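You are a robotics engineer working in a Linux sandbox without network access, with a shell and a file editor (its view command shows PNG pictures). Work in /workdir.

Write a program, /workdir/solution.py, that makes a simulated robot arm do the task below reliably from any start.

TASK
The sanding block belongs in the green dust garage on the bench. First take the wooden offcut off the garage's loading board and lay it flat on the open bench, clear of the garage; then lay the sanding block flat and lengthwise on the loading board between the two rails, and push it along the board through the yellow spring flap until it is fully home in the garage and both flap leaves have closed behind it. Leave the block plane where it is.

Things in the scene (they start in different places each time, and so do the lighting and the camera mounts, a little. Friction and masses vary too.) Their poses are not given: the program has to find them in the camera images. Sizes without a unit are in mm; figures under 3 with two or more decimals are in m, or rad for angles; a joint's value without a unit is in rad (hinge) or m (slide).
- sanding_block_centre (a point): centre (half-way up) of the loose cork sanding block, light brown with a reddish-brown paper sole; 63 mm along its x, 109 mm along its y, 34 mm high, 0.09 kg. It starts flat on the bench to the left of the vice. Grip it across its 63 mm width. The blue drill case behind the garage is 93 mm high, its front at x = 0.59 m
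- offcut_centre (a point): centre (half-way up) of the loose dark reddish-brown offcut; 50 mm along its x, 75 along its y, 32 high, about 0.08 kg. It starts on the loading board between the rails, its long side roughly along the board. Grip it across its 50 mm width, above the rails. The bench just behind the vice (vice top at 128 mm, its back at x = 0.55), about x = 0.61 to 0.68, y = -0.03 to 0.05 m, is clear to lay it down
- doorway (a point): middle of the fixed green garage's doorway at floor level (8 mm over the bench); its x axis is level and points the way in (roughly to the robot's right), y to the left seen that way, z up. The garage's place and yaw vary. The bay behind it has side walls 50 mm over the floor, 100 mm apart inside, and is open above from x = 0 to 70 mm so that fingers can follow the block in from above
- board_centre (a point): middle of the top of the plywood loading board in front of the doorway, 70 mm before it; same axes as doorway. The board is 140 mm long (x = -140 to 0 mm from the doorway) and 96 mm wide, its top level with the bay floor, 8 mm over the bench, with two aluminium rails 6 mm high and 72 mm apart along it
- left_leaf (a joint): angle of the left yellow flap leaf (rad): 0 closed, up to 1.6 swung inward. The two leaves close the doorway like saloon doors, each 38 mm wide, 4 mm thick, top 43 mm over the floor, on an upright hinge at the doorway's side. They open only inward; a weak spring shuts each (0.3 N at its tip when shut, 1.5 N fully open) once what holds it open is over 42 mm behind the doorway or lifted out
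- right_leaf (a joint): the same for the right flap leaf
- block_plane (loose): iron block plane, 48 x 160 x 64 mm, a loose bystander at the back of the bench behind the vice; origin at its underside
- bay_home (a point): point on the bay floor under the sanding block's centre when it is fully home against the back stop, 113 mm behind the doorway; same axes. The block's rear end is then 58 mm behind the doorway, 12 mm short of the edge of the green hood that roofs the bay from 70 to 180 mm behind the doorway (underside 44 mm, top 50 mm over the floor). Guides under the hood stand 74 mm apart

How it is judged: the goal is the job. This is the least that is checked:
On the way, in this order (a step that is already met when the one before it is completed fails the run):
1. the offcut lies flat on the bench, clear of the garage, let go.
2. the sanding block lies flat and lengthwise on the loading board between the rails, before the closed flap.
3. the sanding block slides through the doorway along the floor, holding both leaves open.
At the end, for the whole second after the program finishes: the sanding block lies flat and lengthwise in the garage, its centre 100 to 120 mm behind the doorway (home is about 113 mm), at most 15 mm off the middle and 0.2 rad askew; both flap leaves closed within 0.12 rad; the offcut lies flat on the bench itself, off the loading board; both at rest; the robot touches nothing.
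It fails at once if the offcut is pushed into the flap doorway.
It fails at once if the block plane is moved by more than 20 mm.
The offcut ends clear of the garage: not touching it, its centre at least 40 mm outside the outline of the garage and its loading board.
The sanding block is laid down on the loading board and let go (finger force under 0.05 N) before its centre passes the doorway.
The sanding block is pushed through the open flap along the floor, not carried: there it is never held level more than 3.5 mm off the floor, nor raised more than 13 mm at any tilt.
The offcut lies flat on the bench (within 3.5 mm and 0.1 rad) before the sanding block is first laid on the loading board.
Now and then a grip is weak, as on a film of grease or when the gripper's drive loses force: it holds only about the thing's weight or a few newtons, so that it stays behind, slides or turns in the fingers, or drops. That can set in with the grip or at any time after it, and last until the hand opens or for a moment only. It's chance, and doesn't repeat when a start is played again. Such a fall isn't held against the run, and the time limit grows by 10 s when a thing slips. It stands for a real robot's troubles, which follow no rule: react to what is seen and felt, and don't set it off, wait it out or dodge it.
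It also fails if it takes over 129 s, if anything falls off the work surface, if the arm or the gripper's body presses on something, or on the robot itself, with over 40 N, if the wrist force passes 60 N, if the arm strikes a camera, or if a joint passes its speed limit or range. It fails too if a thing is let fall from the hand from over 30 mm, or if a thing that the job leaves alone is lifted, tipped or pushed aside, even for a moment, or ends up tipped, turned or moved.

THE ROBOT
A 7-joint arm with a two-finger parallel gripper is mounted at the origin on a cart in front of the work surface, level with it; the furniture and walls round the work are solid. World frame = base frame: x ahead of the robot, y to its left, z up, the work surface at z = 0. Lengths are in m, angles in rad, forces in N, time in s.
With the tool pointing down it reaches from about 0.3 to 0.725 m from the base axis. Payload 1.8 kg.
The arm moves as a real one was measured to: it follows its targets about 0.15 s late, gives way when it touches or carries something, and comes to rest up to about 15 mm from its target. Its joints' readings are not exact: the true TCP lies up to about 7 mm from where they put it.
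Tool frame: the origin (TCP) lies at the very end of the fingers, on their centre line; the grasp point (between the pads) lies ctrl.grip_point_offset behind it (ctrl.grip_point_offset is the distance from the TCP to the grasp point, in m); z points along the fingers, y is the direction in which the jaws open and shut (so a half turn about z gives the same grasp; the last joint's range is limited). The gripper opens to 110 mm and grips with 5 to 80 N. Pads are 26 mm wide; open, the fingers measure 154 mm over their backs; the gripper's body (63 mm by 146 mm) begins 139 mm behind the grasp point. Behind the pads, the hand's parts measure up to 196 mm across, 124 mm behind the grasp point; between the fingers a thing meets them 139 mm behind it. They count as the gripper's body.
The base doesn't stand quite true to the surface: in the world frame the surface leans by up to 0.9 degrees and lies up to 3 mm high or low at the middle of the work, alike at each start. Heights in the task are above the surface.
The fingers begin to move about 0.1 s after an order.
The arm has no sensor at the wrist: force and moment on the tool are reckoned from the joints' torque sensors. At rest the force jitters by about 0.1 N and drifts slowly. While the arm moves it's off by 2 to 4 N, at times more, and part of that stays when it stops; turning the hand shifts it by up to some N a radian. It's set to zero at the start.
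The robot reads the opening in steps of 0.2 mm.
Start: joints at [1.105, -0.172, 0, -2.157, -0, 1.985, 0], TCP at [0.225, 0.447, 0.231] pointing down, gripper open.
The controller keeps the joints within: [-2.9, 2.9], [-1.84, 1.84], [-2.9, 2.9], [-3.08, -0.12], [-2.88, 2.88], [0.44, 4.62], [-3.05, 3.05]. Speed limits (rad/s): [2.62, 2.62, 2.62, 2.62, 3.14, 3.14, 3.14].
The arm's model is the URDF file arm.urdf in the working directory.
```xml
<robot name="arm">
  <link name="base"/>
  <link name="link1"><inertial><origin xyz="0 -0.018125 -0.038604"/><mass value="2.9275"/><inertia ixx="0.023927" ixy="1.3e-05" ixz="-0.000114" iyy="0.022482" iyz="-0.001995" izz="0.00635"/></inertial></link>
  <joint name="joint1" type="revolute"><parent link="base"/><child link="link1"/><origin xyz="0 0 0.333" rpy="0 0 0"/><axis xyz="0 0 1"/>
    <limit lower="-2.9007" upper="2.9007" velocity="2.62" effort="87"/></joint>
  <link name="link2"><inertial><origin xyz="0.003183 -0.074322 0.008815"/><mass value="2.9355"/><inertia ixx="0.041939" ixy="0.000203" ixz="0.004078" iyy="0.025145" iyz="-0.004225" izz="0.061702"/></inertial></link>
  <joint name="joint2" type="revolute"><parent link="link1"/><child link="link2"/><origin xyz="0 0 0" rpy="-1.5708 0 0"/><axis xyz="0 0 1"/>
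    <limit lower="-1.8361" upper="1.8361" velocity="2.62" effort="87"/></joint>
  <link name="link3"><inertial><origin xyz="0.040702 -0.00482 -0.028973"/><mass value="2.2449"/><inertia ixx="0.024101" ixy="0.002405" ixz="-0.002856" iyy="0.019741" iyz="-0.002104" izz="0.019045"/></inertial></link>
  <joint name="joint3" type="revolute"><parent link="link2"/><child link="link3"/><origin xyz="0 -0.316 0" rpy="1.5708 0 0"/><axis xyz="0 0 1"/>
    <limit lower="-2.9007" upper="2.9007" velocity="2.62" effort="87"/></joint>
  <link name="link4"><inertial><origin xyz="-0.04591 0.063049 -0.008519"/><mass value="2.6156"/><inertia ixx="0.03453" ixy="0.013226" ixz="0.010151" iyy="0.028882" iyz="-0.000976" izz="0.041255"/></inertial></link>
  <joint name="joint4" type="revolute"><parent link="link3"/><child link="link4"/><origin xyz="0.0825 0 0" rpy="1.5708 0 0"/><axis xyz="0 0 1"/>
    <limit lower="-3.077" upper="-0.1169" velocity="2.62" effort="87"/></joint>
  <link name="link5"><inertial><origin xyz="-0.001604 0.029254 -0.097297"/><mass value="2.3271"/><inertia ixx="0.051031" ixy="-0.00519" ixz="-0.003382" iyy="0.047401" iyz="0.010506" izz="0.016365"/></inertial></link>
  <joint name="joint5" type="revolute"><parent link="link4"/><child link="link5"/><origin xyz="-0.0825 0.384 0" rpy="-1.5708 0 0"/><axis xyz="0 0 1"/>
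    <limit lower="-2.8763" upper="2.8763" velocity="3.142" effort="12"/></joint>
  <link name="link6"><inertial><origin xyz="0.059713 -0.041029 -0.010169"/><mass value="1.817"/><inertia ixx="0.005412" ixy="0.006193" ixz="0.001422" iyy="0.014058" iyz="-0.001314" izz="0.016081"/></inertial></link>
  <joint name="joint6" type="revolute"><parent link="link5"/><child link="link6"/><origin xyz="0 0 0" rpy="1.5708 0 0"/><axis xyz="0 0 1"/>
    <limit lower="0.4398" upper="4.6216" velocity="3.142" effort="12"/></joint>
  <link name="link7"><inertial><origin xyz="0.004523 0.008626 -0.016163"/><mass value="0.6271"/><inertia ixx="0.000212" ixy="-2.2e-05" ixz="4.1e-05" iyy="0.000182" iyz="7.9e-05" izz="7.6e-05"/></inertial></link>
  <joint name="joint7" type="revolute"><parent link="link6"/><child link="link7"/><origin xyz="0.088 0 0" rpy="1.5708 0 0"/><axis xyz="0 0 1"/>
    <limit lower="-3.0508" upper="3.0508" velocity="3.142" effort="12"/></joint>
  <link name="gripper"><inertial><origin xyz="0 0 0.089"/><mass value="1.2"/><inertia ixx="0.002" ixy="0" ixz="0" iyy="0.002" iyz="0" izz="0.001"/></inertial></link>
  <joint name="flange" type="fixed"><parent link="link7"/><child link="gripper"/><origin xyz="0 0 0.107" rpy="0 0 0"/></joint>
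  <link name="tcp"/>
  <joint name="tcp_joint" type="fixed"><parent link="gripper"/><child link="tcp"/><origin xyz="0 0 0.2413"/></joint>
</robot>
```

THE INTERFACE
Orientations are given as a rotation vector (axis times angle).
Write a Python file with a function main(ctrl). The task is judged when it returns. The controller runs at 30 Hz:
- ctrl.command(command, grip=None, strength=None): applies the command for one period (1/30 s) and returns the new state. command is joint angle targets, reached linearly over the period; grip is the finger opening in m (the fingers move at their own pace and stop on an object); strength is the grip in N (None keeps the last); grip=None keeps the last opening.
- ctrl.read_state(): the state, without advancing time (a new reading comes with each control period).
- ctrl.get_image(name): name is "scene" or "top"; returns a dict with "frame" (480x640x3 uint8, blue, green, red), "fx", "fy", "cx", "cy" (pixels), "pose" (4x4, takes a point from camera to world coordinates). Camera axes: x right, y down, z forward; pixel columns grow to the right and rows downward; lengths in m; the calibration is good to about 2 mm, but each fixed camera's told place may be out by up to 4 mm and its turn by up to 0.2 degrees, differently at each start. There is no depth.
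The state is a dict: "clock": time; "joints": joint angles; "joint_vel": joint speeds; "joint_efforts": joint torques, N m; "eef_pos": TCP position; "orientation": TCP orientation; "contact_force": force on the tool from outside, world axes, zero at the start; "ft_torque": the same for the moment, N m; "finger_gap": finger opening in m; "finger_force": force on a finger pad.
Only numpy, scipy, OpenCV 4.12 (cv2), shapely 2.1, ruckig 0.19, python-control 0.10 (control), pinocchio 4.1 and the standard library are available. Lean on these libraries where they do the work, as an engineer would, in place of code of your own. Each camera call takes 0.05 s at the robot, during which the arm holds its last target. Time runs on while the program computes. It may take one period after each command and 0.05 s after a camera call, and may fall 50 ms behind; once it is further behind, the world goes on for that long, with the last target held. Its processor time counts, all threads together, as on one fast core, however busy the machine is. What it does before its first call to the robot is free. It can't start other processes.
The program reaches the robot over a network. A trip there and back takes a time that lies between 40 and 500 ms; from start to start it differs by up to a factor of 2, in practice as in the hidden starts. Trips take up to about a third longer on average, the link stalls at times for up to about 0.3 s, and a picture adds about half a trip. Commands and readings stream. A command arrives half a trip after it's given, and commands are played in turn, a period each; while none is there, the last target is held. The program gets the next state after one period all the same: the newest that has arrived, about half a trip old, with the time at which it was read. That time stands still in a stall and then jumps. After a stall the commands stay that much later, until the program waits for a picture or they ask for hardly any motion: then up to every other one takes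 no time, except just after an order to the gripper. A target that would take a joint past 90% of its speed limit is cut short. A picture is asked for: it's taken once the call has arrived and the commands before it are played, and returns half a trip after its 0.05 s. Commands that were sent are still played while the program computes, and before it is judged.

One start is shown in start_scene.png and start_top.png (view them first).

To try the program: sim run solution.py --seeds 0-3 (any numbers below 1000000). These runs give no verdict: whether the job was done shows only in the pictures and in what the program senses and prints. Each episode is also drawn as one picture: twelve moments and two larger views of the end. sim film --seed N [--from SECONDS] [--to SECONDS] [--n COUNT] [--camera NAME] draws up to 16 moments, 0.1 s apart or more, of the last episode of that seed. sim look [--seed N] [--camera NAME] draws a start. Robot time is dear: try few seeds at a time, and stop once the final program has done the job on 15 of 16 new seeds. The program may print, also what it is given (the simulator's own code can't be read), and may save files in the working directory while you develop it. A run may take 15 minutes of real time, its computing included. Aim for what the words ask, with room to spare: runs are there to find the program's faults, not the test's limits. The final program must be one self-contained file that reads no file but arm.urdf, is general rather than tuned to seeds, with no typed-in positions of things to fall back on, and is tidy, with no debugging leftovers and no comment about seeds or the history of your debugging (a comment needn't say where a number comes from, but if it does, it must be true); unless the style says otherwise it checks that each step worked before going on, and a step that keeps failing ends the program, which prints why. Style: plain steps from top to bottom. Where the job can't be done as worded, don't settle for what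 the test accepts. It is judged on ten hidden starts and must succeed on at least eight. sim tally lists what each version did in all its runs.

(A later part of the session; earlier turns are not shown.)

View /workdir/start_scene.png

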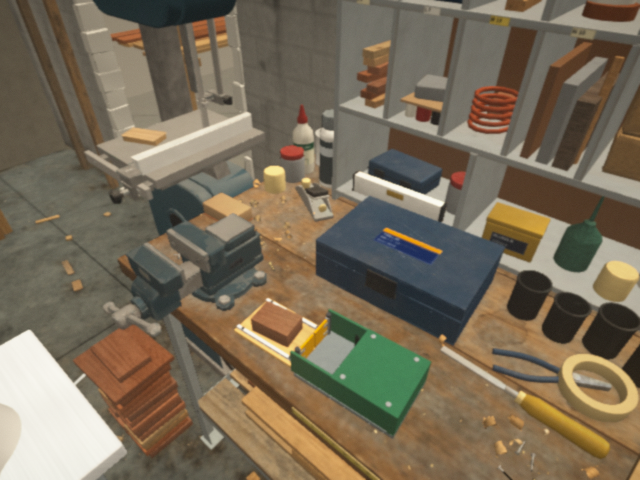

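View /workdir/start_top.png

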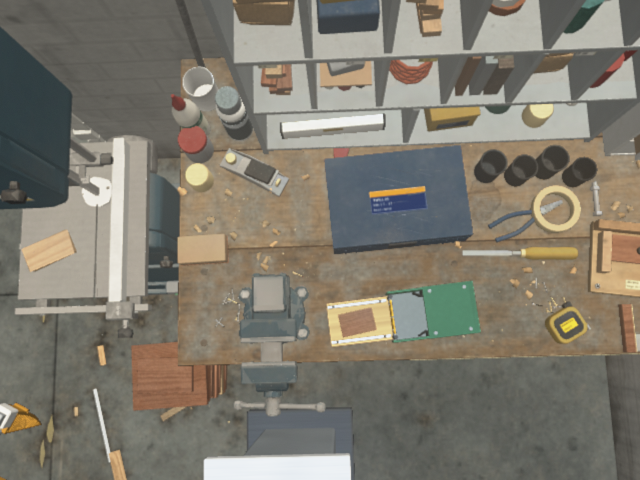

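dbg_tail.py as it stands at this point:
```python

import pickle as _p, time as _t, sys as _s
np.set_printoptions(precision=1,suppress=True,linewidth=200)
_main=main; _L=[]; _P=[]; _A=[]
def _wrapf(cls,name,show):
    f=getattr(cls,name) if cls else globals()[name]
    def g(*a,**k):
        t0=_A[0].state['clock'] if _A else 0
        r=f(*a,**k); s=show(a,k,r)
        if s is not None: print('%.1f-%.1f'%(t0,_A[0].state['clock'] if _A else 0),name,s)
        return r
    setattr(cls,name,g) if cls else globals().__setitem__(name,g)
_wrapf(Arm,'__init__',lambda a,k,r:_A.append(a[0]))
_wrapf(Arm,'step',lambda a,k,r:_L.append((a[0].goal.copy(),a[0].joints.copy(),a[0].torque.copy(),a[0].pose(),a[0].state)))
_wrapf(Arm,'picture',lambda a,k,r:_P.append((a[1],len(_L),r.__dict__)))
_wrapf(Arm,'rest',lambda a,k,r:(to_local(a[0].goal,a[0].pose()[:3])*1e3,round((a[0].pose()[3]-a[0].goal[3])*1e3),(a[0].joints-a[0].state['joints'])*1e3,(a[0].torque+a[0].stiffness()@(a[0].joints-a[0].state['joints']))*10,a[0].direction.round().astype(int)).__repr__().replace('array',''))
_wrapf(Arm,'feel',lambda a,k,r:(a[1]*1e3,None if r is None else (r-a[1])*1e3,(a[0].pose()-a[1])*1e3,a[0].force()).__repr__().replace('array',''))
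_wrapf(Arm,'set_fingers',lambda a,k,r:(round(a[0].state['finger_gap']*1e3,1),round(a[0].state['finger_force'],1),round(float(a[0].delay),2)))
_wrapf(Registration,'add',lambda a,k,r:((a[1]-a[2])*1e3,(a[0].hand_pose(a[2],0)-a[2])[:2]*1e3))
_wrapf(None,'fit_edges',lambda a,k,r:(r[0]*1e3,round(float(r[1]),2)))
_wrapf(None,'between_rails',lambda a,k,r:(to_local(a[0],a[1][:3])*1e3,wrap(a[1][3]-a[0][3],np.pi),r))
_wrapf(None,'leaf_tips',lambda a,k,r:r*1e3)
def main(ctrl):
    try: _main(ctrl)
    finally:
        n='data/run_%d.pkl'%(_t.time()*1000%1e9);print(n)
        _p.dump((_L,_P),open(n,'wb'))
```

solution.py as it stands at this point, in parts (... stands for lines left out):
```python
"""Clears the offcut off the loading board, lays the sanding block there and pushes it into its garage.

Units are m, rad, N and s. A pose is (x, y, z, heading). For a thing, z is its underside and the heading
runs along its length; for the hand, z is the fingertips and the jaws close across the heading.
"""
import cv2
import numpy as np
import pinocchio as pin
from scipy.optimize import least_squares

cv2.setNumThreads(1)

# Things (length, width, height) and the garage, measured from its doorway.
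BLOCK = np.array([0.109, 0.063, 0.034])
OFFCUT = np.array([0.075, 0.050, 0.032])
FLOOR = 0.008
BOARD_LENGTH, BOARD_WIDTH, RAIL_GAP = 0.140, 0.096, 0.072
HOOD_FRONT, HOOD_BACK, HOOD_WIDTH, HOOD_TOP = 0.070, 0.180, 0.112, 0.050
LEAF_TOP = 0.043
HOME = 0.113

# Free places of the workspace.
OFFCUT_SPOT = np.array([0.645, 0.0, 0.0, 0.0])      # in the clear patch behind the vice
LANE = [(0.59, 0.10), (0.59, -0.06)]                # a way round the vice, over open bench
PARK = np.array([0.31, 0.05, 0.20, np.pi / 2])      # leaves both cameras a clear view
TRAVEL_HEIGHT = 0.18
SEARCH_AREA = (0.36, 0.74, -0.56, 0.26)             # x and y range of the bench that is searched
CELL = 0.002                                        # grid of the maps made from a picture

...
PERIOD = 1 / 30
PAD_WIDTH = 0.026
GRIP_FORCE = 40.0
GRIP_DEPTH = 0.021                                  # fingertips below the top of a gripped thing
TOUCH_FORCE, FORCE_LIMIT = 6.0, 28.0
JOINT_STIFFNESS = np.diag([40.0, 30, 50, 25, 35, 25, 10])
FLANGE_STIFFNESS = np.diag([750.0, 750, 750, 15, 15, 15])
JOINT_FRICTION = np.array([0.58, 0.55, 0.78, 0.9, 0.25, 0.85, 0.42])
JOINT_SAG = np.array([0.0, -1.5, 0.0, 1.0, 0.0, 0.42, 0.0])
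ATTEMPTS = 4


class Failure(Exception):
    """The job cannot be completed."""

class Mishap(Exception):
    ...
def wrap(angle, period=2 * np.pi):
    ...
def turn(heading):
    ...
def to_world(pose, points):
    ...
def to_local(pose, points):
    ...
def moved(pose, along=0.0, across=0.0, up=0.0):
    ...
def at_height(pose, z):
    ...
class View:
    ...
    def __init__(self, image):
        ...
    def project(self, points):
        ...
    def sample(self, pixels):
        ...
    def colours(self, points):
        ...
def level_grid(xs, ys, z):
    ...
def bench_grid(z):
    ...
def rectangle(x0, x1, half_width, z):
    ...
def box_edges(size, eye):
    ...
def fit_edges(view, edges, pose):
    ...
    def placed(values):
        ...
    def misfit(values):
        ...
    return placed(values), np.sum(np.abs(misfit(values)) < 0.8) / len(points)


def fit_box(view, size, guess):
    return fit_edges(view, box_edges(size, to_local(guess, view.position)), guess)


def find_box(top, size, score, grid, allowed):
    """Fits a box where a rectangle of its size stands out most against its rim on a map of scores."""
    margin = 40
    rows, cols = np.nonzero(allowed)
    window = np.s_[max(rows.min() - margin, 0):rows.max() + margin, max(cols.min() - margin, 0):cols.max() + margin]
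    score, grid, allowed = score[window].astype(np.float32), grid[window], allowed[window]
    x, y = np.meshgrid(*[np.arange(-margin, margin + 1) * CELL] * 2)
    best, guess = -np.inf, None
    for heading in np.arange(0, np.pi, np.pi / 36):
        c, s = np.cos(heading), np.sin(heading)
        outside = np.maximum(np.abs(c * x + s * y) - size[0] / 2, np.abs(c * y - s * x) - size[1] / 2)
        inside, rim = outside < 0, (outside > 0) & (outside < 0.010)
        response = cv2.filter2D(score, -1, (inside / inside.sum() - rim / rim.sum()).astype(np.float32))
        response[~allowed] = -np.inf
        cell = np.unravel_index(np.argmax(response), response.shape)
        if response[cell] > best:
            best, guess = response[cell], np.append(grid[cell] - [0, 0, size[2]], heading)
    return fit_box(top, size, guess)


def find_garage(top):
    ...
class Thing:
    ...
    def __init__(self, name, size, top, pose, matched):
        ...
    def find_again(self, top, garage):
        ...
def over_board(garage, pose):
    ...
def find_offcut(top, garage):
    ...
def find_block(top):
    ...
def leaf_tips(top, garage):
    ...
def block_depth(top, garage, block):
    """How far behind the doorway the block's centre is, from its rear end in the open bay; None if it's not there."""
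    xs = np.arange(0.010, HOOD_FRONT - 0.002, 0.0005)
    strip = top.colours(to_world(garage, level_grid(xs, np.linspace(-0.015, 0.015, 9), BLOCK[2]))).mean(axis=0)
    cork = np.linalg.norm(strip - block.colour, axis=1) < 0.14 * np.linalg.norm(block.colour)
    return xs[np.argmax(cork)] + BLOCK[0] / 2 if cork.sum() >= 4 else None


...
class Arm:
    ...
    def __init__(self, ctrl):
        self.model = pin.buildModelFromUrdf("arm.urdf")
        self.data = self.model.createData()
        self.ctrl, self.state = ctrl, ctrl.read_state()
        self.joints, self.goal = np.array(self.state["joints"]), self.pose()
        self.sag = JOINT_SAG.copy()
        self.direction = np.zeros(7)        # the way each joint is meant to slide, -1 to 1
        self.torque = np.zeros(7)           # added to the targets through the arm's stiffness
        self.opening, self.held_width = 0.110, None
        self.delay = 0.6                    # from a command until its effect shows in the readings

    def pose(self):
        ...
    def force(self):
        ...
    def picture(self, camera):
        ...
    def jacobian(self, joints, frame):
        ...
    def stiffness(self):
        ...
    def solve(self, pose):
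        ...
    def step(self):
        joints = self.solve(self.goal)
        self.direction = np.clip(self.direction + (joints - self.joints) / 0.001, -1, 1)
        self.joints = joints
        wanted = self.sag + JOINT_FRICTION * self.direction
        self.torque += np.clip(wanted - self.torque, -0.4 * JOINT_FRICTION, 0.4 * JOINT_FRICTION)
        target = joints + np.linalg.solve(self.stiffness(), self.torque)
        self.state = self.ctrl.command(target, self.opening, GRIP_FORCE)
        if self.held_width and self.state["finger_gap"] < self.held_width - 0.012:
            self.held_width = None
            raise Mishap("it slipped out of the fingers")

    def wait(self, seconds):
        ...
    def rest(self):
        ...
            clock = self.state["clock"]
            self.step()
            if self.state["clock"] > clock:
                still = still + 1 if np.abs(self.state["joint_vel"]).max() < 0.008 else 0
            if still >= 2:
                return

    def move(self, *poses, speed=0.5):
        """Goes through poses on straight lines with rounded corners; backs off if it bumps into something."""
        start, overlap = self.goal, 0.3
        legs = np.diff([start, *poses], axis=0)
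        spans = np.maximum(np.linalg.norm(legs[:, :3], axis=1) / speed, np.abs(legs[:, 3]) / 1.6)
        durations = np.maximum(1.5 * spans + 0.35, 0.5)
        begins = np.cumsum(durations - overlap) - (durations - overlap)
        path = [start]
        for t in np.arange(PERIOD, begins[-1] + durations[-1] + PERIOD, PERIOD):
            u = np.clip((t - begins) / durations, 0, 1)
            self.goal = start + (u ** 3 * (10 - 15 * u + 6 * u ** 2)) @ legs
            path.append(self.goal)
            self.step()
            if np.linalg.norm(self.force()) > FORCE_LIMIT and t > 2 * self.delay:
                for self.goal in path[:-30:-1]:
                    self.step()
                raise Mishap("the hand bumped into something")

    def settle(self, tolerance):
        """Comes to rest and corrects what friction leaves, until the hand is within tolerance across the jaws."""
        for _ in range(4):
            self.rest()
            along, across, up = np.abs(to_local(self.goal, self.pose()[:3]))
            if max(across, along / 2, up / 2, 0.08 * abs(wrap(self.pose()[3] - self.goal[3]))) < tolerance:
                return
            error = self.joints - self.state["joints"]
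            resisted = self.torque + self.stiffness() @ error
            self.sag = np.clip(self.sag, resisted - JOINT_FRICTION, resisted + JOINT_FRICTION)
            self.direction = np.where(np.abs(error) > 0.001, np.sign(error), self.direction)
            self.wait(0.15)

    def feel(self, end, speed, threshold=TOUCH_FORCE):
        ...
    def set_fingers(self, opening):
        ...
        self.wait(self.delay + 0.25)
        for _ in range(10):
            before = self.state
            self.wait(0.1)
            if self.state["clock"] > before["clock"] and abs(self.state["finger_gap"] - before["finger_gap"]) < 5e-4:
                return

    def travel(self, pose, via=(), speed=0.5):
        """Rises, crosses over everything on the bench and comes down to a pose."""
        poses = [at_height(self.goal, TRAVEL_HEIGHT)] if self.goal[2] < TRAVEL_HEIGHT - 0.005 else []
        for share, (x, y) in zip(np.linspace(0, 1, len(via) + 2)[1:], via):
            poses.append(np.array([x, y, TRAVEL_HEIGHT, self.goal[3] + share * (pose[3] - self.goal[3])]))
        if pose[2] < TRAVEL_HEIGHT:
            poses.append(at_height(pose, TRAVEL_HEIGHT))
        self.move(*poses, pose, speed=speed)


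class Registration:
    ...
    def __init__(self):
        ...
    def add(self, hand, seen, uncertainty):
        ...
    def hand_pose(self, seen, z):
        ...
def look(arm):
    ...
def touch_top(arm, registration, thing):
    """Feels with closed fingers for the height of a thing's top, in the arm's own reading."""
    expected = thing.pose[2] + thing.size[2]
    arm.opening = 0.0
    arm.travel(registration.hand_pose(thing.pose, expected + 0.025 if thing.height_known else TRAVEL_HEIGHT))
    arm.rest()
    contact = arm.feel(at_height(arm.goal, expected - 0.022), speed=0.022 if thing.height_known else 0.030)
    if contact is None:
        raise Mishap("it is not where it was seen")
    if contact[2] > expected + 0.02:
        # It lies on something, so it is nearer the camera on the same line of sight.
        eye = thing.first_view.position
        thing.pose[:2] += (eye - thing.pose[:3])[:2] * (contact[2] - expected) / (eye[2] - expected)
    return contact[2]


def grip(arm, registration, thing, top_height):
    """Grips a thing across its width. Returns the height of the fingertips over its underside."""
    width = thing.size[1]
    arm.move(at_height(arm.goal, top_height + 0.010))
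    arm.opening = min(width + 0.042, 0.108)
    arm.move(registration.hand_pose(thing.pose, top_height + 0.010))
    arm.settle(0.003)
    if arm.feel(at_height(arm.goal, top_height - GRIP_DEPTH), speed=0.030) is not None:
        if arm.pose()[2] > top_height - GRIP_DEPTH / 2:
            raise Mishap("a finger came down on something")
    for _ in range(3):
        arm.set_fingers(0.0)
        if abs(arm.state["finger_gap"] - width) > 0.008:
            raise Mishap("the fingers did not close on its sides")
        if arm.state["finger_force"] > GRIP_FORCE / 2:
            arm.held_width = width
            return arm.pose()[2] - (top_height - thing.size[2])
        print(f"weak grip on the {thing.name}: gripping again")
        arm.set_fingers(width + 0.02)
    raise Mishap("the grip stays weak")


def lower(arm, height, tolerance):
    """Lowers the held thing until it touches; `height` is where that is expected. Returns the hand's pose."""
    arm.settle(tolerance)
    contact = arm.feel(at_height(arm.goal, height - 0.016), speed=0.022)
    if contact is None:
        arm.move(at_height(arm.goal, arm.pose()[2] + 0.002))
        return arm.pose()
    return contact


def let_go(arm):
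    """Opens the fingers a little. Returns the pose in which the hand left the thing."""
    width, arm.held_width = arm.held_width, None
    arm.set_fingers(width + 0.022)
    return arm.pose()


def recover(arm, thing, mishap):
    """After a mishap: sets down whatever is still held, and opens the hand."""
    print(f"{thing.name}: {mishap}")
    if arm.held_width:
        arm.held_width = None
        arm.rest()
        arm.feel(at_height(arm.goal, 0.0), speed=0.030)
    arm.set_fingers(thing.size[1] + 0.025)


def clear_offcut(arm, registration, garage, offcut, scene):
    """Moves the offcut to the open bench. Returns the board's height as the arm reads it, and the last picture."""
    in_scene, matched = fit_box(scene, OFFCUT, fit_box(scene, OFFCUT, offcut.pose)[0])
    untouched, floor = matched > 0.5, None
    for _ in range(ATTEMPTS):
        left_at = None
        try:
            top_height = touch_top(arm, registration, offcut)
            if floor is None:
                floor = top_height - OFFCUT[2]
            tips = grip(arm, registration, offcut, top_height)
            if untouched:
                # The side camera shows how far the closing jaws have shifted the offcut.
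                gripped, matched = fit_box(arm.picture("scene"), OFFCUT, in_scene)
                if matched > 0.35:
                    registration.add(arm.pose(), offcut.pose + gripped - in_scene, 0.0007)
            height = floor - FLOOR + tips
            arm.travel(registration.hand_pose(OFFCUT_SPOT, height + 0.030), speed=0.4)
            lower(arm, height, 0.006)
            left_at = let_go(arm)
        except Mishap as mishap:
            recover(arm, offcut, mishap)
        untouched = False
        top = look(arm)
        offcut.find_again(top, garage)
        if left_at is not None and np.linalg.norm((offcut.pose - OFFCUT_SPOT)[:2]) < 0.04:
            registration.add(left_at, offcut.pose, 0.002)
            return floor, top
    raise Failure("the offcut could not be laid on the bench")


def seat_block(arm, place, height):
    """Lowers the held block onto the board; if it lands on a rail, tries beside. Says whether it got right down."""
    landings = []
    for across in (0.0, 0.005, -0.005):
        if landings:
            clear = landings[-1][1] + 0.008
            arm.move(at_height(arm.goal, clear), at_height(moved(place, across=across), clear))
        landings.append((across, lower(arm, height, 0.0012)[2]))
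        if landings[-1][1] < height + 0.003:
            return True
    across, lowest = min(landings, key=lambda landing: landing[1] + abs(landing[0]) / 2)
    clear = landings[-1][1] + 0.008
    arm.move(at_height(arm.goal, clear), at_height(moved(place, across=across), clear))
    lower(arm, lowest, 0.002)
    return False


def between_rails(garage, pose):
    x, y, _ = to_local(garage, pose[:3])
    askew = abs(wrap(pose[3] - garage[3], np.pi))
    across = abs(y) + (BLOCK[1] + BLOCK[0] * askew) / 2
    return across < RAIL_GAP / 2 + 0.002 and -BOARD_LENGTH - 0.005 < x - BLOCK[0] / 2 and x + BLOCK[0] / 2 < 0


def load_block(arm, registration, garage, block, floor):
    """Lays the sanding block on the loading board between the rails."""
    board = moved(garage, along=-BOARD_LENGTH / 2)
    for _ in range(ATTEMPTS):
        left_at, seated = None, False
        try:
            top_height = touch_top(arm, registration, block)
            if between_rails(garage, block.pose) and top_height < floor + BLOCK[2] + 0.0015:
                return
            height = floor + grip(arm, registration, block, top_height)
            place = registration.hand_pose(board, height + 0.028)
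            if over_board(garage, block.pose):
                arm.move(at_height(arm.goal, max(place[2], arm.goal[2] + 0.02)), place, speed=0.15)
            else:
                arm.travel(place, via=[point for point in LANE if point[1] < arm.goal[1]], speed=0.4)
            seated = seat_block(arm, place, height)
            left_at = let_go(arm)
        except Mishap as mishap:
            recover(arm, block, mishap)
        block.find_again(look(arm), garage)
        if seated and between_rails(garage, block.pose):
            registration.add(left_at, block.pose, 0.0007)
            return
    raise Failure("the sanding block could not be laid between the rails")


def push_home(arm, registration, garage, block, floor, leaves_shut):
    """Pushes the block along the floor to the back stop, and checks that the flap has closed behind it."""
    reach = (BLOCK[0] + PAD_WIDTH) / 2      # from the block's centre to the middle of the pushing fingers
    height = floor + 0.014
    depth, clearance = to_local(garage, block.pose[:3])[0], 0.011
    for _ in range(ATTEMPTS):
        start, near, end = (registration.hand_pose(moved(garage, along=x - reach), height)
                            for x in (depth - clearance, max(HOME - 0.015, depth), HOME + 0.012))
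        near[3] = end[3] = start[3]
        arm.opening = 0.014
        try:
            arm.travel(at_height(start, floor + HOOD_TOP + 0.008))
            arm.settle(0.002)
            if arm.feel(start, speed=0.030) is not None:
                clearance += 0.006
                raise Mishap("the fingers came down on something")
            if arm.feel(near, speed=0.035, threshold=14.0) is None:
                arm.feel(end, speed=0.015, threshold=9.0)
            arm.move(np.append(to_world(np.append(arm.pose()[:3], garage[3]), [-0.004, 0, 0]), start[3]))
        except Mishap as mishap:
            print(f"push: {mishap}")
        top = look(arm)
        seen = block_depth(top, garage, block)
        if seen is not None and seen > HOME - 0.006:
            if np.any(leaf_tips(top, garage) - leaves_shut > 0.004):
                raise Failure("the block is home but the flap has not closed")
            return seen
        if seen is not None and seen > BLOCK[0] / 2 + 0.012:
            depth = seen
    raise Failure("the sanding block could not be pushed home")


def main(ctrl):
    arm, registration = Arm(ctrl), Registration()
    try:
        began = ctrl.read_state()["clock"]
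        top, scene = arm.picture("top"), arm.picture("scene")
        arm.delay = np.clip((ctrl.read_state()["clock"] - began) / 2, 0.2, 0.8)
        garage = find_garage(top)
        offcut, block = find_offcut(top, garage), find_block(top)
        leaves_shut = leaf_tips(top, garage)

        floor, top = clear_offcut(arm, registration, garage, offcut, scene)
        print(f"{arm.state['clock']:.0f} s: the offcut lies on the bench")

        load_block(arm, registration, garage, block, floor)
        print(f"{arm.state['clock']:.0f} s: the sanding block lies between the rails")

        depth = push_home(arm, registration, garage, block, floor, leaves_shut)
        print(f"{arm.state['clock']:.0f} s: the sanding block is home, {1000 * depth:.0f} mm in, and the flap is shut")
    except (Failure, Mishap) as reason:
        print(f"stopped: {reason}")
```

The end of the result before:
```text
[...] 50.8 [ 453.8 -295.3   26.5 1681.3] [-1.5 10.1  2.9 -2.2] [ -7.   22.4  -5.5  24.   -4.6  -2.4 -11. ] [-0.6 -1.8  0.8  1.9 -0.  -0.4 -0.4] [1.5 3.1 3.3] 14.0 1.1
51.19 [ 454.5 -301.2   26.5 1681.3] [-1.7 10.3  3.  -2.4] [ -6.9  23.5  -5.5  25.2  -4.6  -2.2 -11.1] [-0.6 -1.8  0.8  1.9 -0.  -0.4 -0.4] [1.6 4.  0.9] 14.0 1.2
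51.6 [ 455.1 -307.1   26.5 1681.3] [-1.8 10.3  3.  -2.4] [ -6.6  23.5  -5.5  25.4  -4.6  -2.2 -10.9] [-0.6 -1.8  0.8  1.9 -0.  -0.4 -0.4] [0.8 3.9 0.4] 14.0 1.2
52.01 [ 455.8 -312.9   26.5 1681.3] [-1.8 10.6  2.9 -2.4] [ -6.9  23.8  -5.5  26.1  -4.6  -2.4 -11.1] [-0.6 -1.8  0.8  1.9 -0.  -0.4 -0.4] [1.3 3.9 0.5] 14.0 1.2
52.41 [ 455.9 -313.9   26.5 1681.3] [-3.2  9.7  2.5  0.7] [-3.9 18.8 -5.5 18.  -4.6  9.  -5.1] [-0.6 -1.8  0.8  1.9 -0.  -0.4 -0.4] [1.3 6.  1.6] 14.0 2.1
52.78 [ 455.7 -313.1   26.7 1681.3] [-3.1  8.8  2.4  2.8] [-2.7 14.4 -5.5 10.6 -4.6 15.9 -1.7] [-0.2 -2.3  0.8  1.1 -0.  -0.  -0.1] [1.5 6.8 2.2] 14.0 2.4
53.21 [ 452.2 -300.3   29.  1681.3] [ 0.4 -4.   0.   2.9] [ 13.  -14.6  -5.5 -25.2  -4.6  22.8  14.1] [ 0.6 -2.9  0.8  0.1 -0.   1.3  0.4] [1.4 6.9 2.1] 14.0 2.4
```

```bash
cd /workdir; python3 - <<'E'
s=open('solution.py').read()
def rep(a,b):
    global s
    assert s.count(a)==1,a
    s=s.replace(a,b)
def between(a,b,new):
    global s
    i=s.index(a);j=s.index(b,i);s=s[:i]+new+s[j:]
rep("[0.58, 0.55, 0.78, 0.9, 0.25, 0.85, 0.42]","[0.62, 0.8, 0.78, 0.8, 0.25, 0.85, 0.44]")
rep("[0.0, -1.5, 0.0, 1.0,","[0.0, -1.7, 0.0, 1.1,")
rep("        self.sag = JOINT_SAG.copy()\n","")
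rep("self.sag + JOINT","JOINT_SAG + JOINT")
rep("OFFCUT_SPOT = np.array([0.645,","OFFCUT_SPOT = np.array([0.640,")
between("    def settle(","    def feel(","")
rep("def move(self, *poses, speed=0.5)","def move(self, *poses, speed=0.4)")
rep("def travel(self, pose, via=(), speed=0.5)","def travel(self, pose, via=())")
rep("self.move(*poses, pose, speed=speed)","self.move(*poses, pose)")
rep("    arm.settle(0.003)\n","    arm.rest()\n")
rep("            arm.settle(0.002)\n","            arm.rest()\n")
rep('''def find_box(''','''def fit_box_near(view, size, guess, shifts):
    """The best of the fits that start from a guess shifted by each (along, across)."""
    pose, _ = max((fit_box(view, size, moved(guess, *shift)) for shift in shifts), key=lambda fit: fit[1])
    return fit_box(view, size, pose)


def find_box(''')
between("def lower(","def let_go(",'''def aim(arm, place):
    """Creeps down in stages towards a place, each time correcting the level error that friction leaves."""
    arm.rest()
    for _ in range(3):
        if arm.feel(moved(arm.goal, up=-0.009), speed=0.022) is not None:
            return
        error = (arm.pose() - place) * [1, 1, 0, 1]
        error[3] = wrap(error[3])
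        along, across, _ = np.abs(error[:3] @ turn(place[3]))
        if across < 0.0008 and along < 0.003 and abs(error[3]) < 0.012:
            return
        arm.move(arm.goal - error)


def lower(arm, height):
    """Lowers the held thing until it touches; `height` is where that is expected. Returns the hand's height."""
    contact = arm.feel(at_height(arm.goal, height - 0.016), speed=0.022)
    return (arm.pose() if contact is None else contact)[2]


''')
rep('''    in_scene, matched = fit_box(scene, OFFCUT, fit_box(scene, OFFCUT, offcut.pose)[0])
''','''    in_scene, matched = fit_box_near(scene, OFFCUT, offcut.pose, product((-0.007, 0, 0.007), repeat=2))
''')
rep('''fit_box(arm.picture("scene"), OFFCUT, in_scene)''','''fit_box_near(arm.picture("scene"), OFFCUT, in_scene,
                                                product([0], np.linspace(-0.012, 0.012, 7)))''')
rep("import cv2\n","from itertools import product\n\nimport cv2\n")
rep('''height + 0.030), speed=0.4)
            lower(arm, height, 0.006)''','''height + 0.035))
            arm.rest()
            lower(arm, height)''')
between("def seat_block(","def between_rails",'''def seat_block(arm, height):
    """Lowers the held block onto the board; if it lands on a rail, tries beside. Says whether it got right down."""
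    middle, landings = arm.goal, {}

    def land(across):
        if landings:
            clear = arm.pose()[2] + 0.010
            arm.move(at_height(arm.goal, clear), at_height(moved(middle, across=across), clear))
            arm.rest()
        landings[across] = lower(arm, height)
        return landings[across] < height + 0.003

    return (any(land(across) for across in (0.0, 0.005, -0.005))
            or land(min(landings, key=lambda across: landings[across] + abs(across) / 2)))


''')
rep("board, height + 0.028)","board, height + 0.042)")
rep('''arm.goal[1]], speed=0.4)
            seated = seat_block(arm, place, height)''','''arm.goal[1]])
            aim(arm, place)
            seated = seat_block(arm, height)''')
rep('''        if seated and between_rails(garage, block.pose):
            registration.add(left_at, block.pose, 0.0007)
            return
''','''        if left_at is not None:
            registration.add(left_at, block.pose, 0.0007 if seated else 0.002)
        if seated and between_rails(garage, block.pose):
            return
''')
rep("max(HOME - 0.015, depth), HOME + 0.012)","HOME - 0.015, HOME + 0.018)")
rep("speed=0.035, threshold=14.0","speed=0.030, threshold=20.0")
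rep("threshold=9.0","threshold=7.0")
rep('''        if seen is not None and seen > BLOCK[0] / 2 + 0.012:
            depth = seen
''','')
rep('''    return xs[np.argmax(cork)] + BLOCK[0] / 2 if cork.sum() >= 4 else None''','''    if cork.sum() < 4:
        return None
    rise = np.gradient(strip[:, 2]) * (np.abs(xs - xs[np.argmax(cork)]) < 0.005)
    return xs[np.argmax(rise)] + BLOCK[0] / 2''')
rep("return floor, top\n","return floor\n")
rep("floor, top = clear","floor = clear")
rep("as the arm reads it, and the last picture.","as the arm reads it.")
rep('''        top = look(arm)
        offcut.find_again(top, garage)''','''        offcut.find_again(look(arm), garage)''')
open('solution.py','w').write(s)
d=open('dbg_tail.py').read()
import re
d='\n'.join(l for l in d.split('\n') if not l.startswith(("_wrapf(Arm,'rest'","_wrapf(None,'fit_edges'")))
d=d.replace("def main(","_wrapf(None,'fit_box_near',lambda a,k,r:(r[0]*1e3,round(float(r[1]),2)))\n_wrapf(None,'find_box',lambda a,k,r:(r[0]*1e3,round(float(r[1]),2)))\n_wrapf(None,'lower',lambda a,k,r:round((r-a[1])*1e3,1))\n_wrapf(None,'aim',lambda a,k,r:(a[0].pose()-a[1])*1e3)\ndef main(")
open('dbg_tail.py','w').write(d)
E
cat solution.py dbg_tail.py > dbg.py; sim run dbg.py --seeds 2-5
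```

```text
seed 2: ran (62.93 s, 0.82 s of it while the program computed)
  peaks (forces smoothed over 0.04 s; joint_speed as a share of its limit): {'wrist_N': 12.8, 'joint_speed': 0.66}
  printed:
    0.0-0.0 find_box (array([ 449. , -236.3,    8. , 1319. ]), 1.0)
    0.0-0.0 find_box (array([ 516.4,  159. ,    0. , 1276. ]), 0.75)
    0.0-0.0 leaf_tips [-2.5 -1.5]
    0.0-0.0 fit_box_near (array([ 445.6, -232.9,    8. , 1298.4]), 0.86)
    5.4-7.4 feel (([ 449. , -236.3,   18. , 1319. ]), ([-0.8, -0.9, 26.4, -1.2]), ([-0.8, -0.9, 26. , -1.2]), ([-2.3,  1.2, 12.7]))
    8.7-10.5 feel (([ 449. , -236.3,   23.4, 1319. ]), None, ([-1. , -1. , -0.8, -1.2]), ([ 0.2, -1.3, -1. ]))
    10.5-11.2 set_fingers (47.9, 39.9, 0.34)
    11.2-11.2 fit_box_near (array([ 444.5, -231.9,    8. , 1285. ]), 0.82)
    11.2-11.2 add (array([ 0.6, -2.2, 14.7, 12.2]), array([ 1. , -0.3]))
    15.1-18.1 feel (([641. ,  -0.3,  -1.3,   0. ]), ([ 1.8,  0.8, 13.6,  2.7]), ([ 2.1,  0.8, 13.3,  2.1]), ([-3.7, -1.3, 11.3]))
    15.1-18.1 lower -2.4
    18.1-18.7 set_fingers (72.0, 0.0, 0.34)
    21.4-21.4 find_box (array([638.6,   3.9,   4. ,  -6.6]), 0.72)
    21.4-21.4 add (array([ 3.8, -3.9, 12.3,  6.1]), array([ 0.2, -3.5]))
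    21 s: the offcut lies on the bench
    24.5-26.6 feel (([ 516.6,  155.4,   12. , 1276. ]), ([ 0.3,  1. , 25.6,  3.8]), ([ 0.6,  1.1, 25.2,  3.6]), ([-1.6, -3.1, 11.5]))
    26.6-26.6 between_rails (array([-466.1,   30. ,   -8. ]), np.float64(-0.1985279233780899), np.False_)
    28.0-29.7 feel (([ 516.6,  155.4,   16.6, 1276. ]), None, ([ 0.4,  1.1, -0.6,  3.5]), ([-0.7, -0.9,  0.5]))
    29.7-30.4 set_fingers (61.3, 39.8, 0.34)
    34.7-35.8 feel (([ 448.6, -236. ,   57.9, 1474.5]), None, ([-1.4, -0.2, -1.7,  0.6]), ([ 2. , -0.1, -1.4]))
    36.3-37.4 feel (([ 450. , -235.8,   48.9, 1473.9]), None, ([-1.6, -1. , -1.8,  1.3]), ([ 0.8,  1.6, -0.9]))
    33.8-37.4 aim [ -0.2  -0.8 -19.8   0.6]
    37.4-39.6 feel (([ 450. , -235.8,    8.9, 1473.9]), ([-1.9, -1. , 16.4,  1.4]), ([-1.8, -1. , 16.3,  1.3]), ([-1.9,  0.8, 10.7]))
    37.4-39.6 lower 0.4
    39.6-40.5 set_fingers (85.0, 0.0, 0.34)
    42.8-42.8 find_box (array([ 448.8, -232. ,    4. , 1489.5]), 0.8)
    42.8-42.8 add (array([ -0.5,  -5. ,  17.4, -14.8]), array([-0.1, -3.8]))
    42.8-42.8 between_rails (array([-70.7,   0.3,   0. ]), np.float64(0.015517344116219967), np.True_)
    43 s: the sanding block lies between the rails
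    46.0-48.2 feel (([ 455.9, -157.4,   26.4, 1474.5]), None, ([-0.8, -1.5, -0.6, -0.6]), ([ 1.6, -0. ,  0.1]))
    48.2-54.8 feel (([ 438.6, -336.3,   26.4, 1474.5]), None, ([-0.5,  0.6,  0.9, -2. ]), ([-1. ,  0.4,  0.9]))
    54.8-57.9 feel (([ 435.5, -369.1,   26.4, 1474.5]), ([-1.5, 15.6,  1.2,  5.1]), ([-1.6, 15.6,  1.2,  5.7]), ([1. , 8.6, 2.2]))
    61.0-61.0 leaf_tips [-2.5 -1.5]
    61 s: the sanding block is home, 114 mm in, and the flap is shut
    data/run_218562423.pkl
seed 3: ran (61.45 s, 0.9 s of it while the program computed)
  peaks (forces smoothed over 0.04 s; joint_speed as a share of its limit): {'wrist_N': 12.13, 'joint_speed': 0.66}
  printed:
    0.0-0.0 find_box (array([ 431.2, -225.9,    8. , 1476.6]), 1.0)
    0.0-0.0 find_box (array([ 600.3,  148.8,    0. , 1592.8]), 0.63)
    0.0-0.0 leaf_tips [-2.5 -1.5]
    0.0-0.0 fit_box_near (array([ 433.1, -220.1,    8. , 1436.9]), 0.85)
    5.4-7.3 feel (([ 431.2, -225.9,   18. , 1476.6]), ([-0.9, -0.7, 26.6, -1.4]), ([-0.9, -0.7, 26.4, -1.3]), ([-3.8,  0.1,  8.9]))
    8.7-10.4 feel (([ 431.2, -225.9,   23.6, 1476.6]), None, ([-1. , -0.8, -0.6, -1.3]), ([-0.9, -1.8, -2.3]))
    10.4-11.0 set_fingers (47.9, 40.0, 0.31)
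    11.0-11.0 fit_box_near (array([ 430.6, -218.8,    8. , 1447.4]), 0.6)
    11.0-11.0 add (array([  1.9,  -2.4,  15.1, -11.8]), array([ 2.1, -0.2]))
    15.2-17.8 feel (([642.1,  -0.2,  -0.9,   0. ]), ([ 1.2,  0.8, 13.7,  3.4]), ([ 1.6,  0.8, 13.4,  2.6]), ([-1.8,  0.1,  7.4]))
    15.2-17.8 lower -2.3
    17.8-18.5 set_fingers (72.0, 0.0, 0.31)
    21.1-21.1 find_box (array([639.9,   1.1,   4. ,  -3.9]), 0.97)
    21.1-21.1 add (array([ 3.2, -0.9, 12.6,  5.6]), array([ 2.1, -0.8]))
    21 s: the offcut lies on the bench
    24.3-26.3 feel (([ 602.4,  148. ,   12. , 1592.8]), ([ 0.2,  0.5, 24.6,  3. ]), ([ 0.3,  0.6, 24.3,  3. ]), ([-1.8, -0.5,  7.1]))
    26.3-26.3 between_rails (array([-456.1,  178. ,   -8. ]), np.float64(-0.0026336602758734173), np.False_)
    27.7-29.4 feel (([ 602.4,  148. ,   15.6, 1592.8]), None, ([ 0.3,  0.7, -1.1,  3. ]), ([-1.4, -0.5, -0.8]))
    29.4-30.1 set_fingers (61.1, 40.0, 0.31)
    34.1-35.2 feel (([ 434. , -242.4,   57.6, 1595.4]), None, ([-1.3, -0.2, -1.2,  1.4]), ([-0.8, -1. , -3.2]))
    35.7-36.7 feel (([ 435.3, -242.2,   48.6, 1594. ]), None, ([-1.7, -1. , -1.5,  2.1]), ([ 0. , -0.6, -2.3]))
    33.4-36.7 aim [ -0.4  -0.8 -19.5   0.7]
    36.7-38.9 feel (([ 435.3, -242.2,    8.6, 1594. ]), ([-1.8, -1. , 16.5,  2.2]), ([-1.8, -1. , 16.3,  1.9]), ([-1.5, -0.9, 10.1]))
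    36.7-38.9 lower 0.5
    38.9-39.6 set_fingers (85.0, 0.0, 0.31)
    41.9-41.9 find_box (array([ 431.7, -242.7,    4. , 1513.9]), 0.55)
    41.9-41.9 add (array([ 1.9, -1.4, 17.1, 72.5]), array([ 2. , -0.9]))
    41.9-41.9 between_rails (array([-69.8,  -0.2,   0. ]), np.float64(-0.07200528961464503), np.True_)
    42 s: the sanding block lies between the rails
    45.0-47.0 feel (([ 431.9, -164.2,   26.6, 1595.4]), None, ([-1.2, -1.3, -0.6, -2. ]), ([-0.2, -0.2, -1.2]))
    47.0-53.7 feel (([ 436.3, -342.9,   26.6, 1595.4]), None, ([-0.9,  0.7,  0.9, -1.5]), ([-0.9,  0.4, -1.8]))
    53.7-56.4 feel (([ 437.2, -375.9,   26.6, 1595.4]), ([-3.5, 17.3,  1.1,  4.7]), ([-3.6, 17.2,  1.2,  4.4]), ([-0.8,  8.1,  0.8]))
    59.6-59.6 leaf_tips [-2. -1.]
    60 s: the sanding block is home, 115 mm in, and the flap is shut
    data/run_218556455.pkl
seed 4: ran (66.03 s, 0.79 s of it while the program computed)
  peaks (forces smoothed over 0.04 s; joint_speed as a share of its limit): {'wrist_N': 13.62, 'joint_speed': 0.64}
  printed:
    0.0-0.0 find_box (array([ 461.1, -217.6,    8. , 1354.6]), 1.0)
    0.0-0.0 find_box (array([ 624.2,  157.7,    0. , 1548. ]), 0.77)
    0.0-0.0 leaf_tips [-2.  -1.5]
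    0.0-0.0 fit_box_near (array([ 463.8, -219.8,    8. , 1341.1]), 0.9)
    5.9-8.0 feel (([ 461.1, -217.6,   18. , 1354.6]), ([-0.7, -0.9, 26.2, -1.2]), ([-0.7, -0.9, 25.8, -1.1]), ([ 0.5,  2.9, 11.7]))
    9.6-11.5 feel (([ 461.1, -217.6,   23.2, 1354.6]), None, ([-0.6, -1.2, -0.7, -1.1]), ([0.9, 1.6, 1.5]))
    11.5-12.3 set_fingers (48.3, 40.0, 0.5)
    12.3-12.3 fit_box_near (array([ 457. , -217.7,    8. , 1357.6]), 0.81)
    12.3-12.3 add (array([  7.2,  -3.6,  14.7, -16.8]), array([ 7.5, -1.6]))
    16.5-19.4 feel (([647.5,  -1.6,  -1.3,   0. ]), ([ 1.8,  0.9, 13.6,  3. ]), ([ 2.1,  0.9, 13.3,  2.3]), ([-1.7,  3.5, 12.7]))
    16.5-19.4 lower -2.4
    19.4-20.2 set_fingers (72.0, 0.0, 0.5)
    22.9-22.9 find_box (array([637.4,   2.8,   4. ,  37.1]), 0.87)
    22.9-22.9 add (array([ 11.5,  -3.8,  12.3, -32.4]), array([ 7.1, -3.5]))
    23 s: the offcut lies on the bench
    26.5-28.5 feel (([ 631.3,  154.2,   12. , 1548. ]), ([ 0.4,  0.7, 24.3,  3.3]), ([ 0.6,  0.8, 23.9,  3.1]), ([-0.1, -2.1, 10.3]))
    28.5-28.5 between_rails (array([-455.2,  123.7,   -8. ]), np.float64(0.07776416313092938), np.False_)
    30.1-32.0 feel (([ 631.3,  154.2,   15.3, 1548. ]), None, ([ 0.6,  0.9, -1.1,  3.2]), ([ 1.6, -0.5,  0.3]))
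    32.0-32.9 set_fingers (61.1, 39.9, 0.5)
    37.0-38.2 feel (([ 469.6, -216.7,   57.1, 1470.3]), None, ([-1.5, -0.3, -1.4,  2.2]), ([ 2.4, -1.6, -0.7]))
    38.8-40.1 feel (([ 471.1, -216.4,   48.1, 1468. ]), None, ([-1.5, -1.3, -1.9,  2.2]), ([ 1.4,  1.2, -1. ]))
    36.1-40.1 aim [  0.   -1.  -19.9  -0.1]
    40.1-42.1 feel (([ 471.1, -216.4,    8.1, 1468. ]), ([-1.9, -1.2, 16.4,  2.2]), ([-1.8, -1.2, 16.2,  2. ]), ([ 0.9, -0.5, 11.3]))
    40.1-42.1 lower 0.4
    42.1-43.0 set_fingers (85.0, 0.0, 0.5)
    45.3-45.3 find_box (array([ 463.1, -211.3,    4. , 1463.1]), 0.78)
    45.3-45.3 add (array([ 6.4, -6.5, 16.5,  8.5]), array([ 6.9, -3.7]))
    45.3-45.3 between_rails (array([-72.2,   0.3,   0. ]), np.float64(-0.008675470660451268), np.True_)
    45 s: the sanding block lies between the rails
    48.6-51.0 feel (([ 477.5, -136.6,   26.2, 1470.3]), None, ([-0.5, -1.3, -0.5, -0.6]), ([ 3. , -0.2, -1.9]))
    51.0-57.9 feel (([ 459.3, -316.8,   26.2, 1470.3]), None, ([-0.4,  0.1,  0.7, -1.9]), ([3.7, 1.7, 1.7]))
    57.9-60.9 feel (([ 456. , -349.7,   26.2, 1470.3]), None, ([-1.3, 12.1,  1.2,  5.6]), ([2.4, 8.3, 3.3]))
    64.0-64.0 leaf_tips [-2.  -1.5]
    64 s: the sanding block is home, 114 mm in, and the flap is shut
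    data/run_218563045.pkl
seed 5: ran (65.28 s, 0.83 s of it while the program computed)
  peaks (forces smoothed over 0.04 s; joint_speed as a share of its limit): {'wrist_N': 14.59, 'joint_speed': 0.59}
  printed:
    0.0-0.0 find_box (array([ 457.8, -177.8,    8. , 1363.7]), 1.0)
    0.0-0.0 find_box (array([ 470.9,  160.3,    0. , 1348. ]), 0.94)
    0.0-0.0 leaf_tips [-1.5 -1. ]
    0.0-0.0 fit_box_near (array([ 460. , -174.7,    8. , 1339.6]), 0.94)
    5.7-7.9 feel (([ 457.8, -177.8,   18. , 1363.7]), ([-0.6, -0.8, 26.2, -1.3]), ([-0.6, -0.8, 25.7, -1.2]), ([-3.9, -1.1, 13.3]))
    9.5-11.4 feel (([ 457.8, -177.8,   23.2, 1363.7]), None, ([-0.5, -1. , -0.4, -1.2]), ([ 1.9, -1.3, -0.6]))
    11.4-12.3 set_fingers (47.9, 40.0, 0.5)
    12.3-12.3 fit_box_near (array([ 456.3, -173.1,    8. , 1331.4]), 0.69)
    12.3-12.3 add (array([ 3.6, -2.8, 14.9,  7.1]), array([ 3.9, -0.8]))
    16.5-19.2 feel (([643.9,  -0.8,  -1.1,   0. ]), ([ 1.3,  1.2, 13.8,  3.7]), ([ 1.7,  1.2, 13.5,  2.9]), ([-0.4, -0.8, 11.3]))
    16.5-19.2 lower -2.2
    19.2-20.0 set_fingers (72.0, 0.0, 0.5)
    22.7-22.7 find_box (array([639.8,   1.9,   4. ,  12.2]), 0.75)
    22.7-22.7 add (array([  5.1,  -2.1,  12.6, -13.9]), array([ 3.7, -1.9]))
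    23 s: the offcut lies on the bench
    25.8-27.8 feel (([ 474.6,  158.3,   12. , 1348. ]), ([ 0.2,  0.9, 26.1,  4. ]), ([ 0.4,  1. , 25.7,  3.7]), ([-3.3, -2.2, 13. ]))
    27.8-27.8 between_rails (array([-424.3,   -5.9,   -8. ]), np.float64(-0.170472131312005), np.False_)
    29.4-31.3 feel (([ 474.6,  158.3,   17.1, 1348. ]), None, ([ 0.4,  1. , -0.3,  3.7]), ([ 0.6, -0.6,  0.5]))
    31.3-32.1 set_fingers (61.3, 39.9, 0.5)
    36.4-37.7 feel (([ 462. , -195.8,   57.9, 1518.5]), None, ([-1.1, -0.5, -1.2,  0.1]), ([ 0.7, -2.8, -0.2]))
    38.2-39.5 feel (([ 463.1, -195.3,   48.9, 1518.4]), None, ([-1.3, -1.2, -1.4,  0.8]), ([ 0.1, -1.7,  0.4]))
    35.5-39.5 aim [ -0.2  -0.6 -19.4   0.7]
    39.5-41.6 feel (([ 463.1, -195.3,    8.9, 1518.4]), ([-1.6, -1.1, 16.4,  0.9]), ([-1.6, -1.1, 16.2,  0.9]), ([-0.2, -0.6, 14.2]))
    39.5-41.6 lower 0.4
    41.6-42.4 set_fingers (85.0, 0.0, 0.5)
    44.7-44.7 find_box (array([ 458. , -191.5,    4. , 1525.8]), 0.72)
    44.7-44.7 add (array([ 3.6, -5. , 17.3, -8. ]), array([ 3.7, -1.9]))
    44.7-44.7 between_rails (array([-72.6,  -0.4,   0. ]), np.float64(0.008948779067313062), np.True_)
    45 s: the sanding block lies between the rails
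    47.8-50.2 feel (([ 466.2, -114.8,   26.2, 1518.5]), None, ([-0.6, -1.8, -0.5, -1.5]), ([-0.9, -2.9,  2. ]))
    50.2-57.1 feel (([ 456.7, -296.1,   26.2, 1518.5]), None, ([-0.4,  0.5,  0.9, -2.1]), ([0.2, 0.9, 1.2]))
    57.1-60.3 feel (([ 455. , -329.1,   26.2, 1518.5]), ([-2.5, 13.8,  1.2,  5.1]), ([-2.7, 13.8,  1.3,  5.9]), ([-0.3,  9.3,  4.2]))
    63.3-63.3 leaf_tips [-1.5 -1. ]
    63 s: the sanding block is home, 114 mm in, and the flap is shut
    data/run_218564600.pkl
seed 2 drawn, picture: /workdir/pics/film_8_2.png
seed 3 drawn, picture: /workdir/pics/film_8_3.png
seed 4 drawn, picture: /workdir/pics/film_8_4.png
seed 5 drawn, picture: /workdir/pics/film_8_5.png
4 run
```

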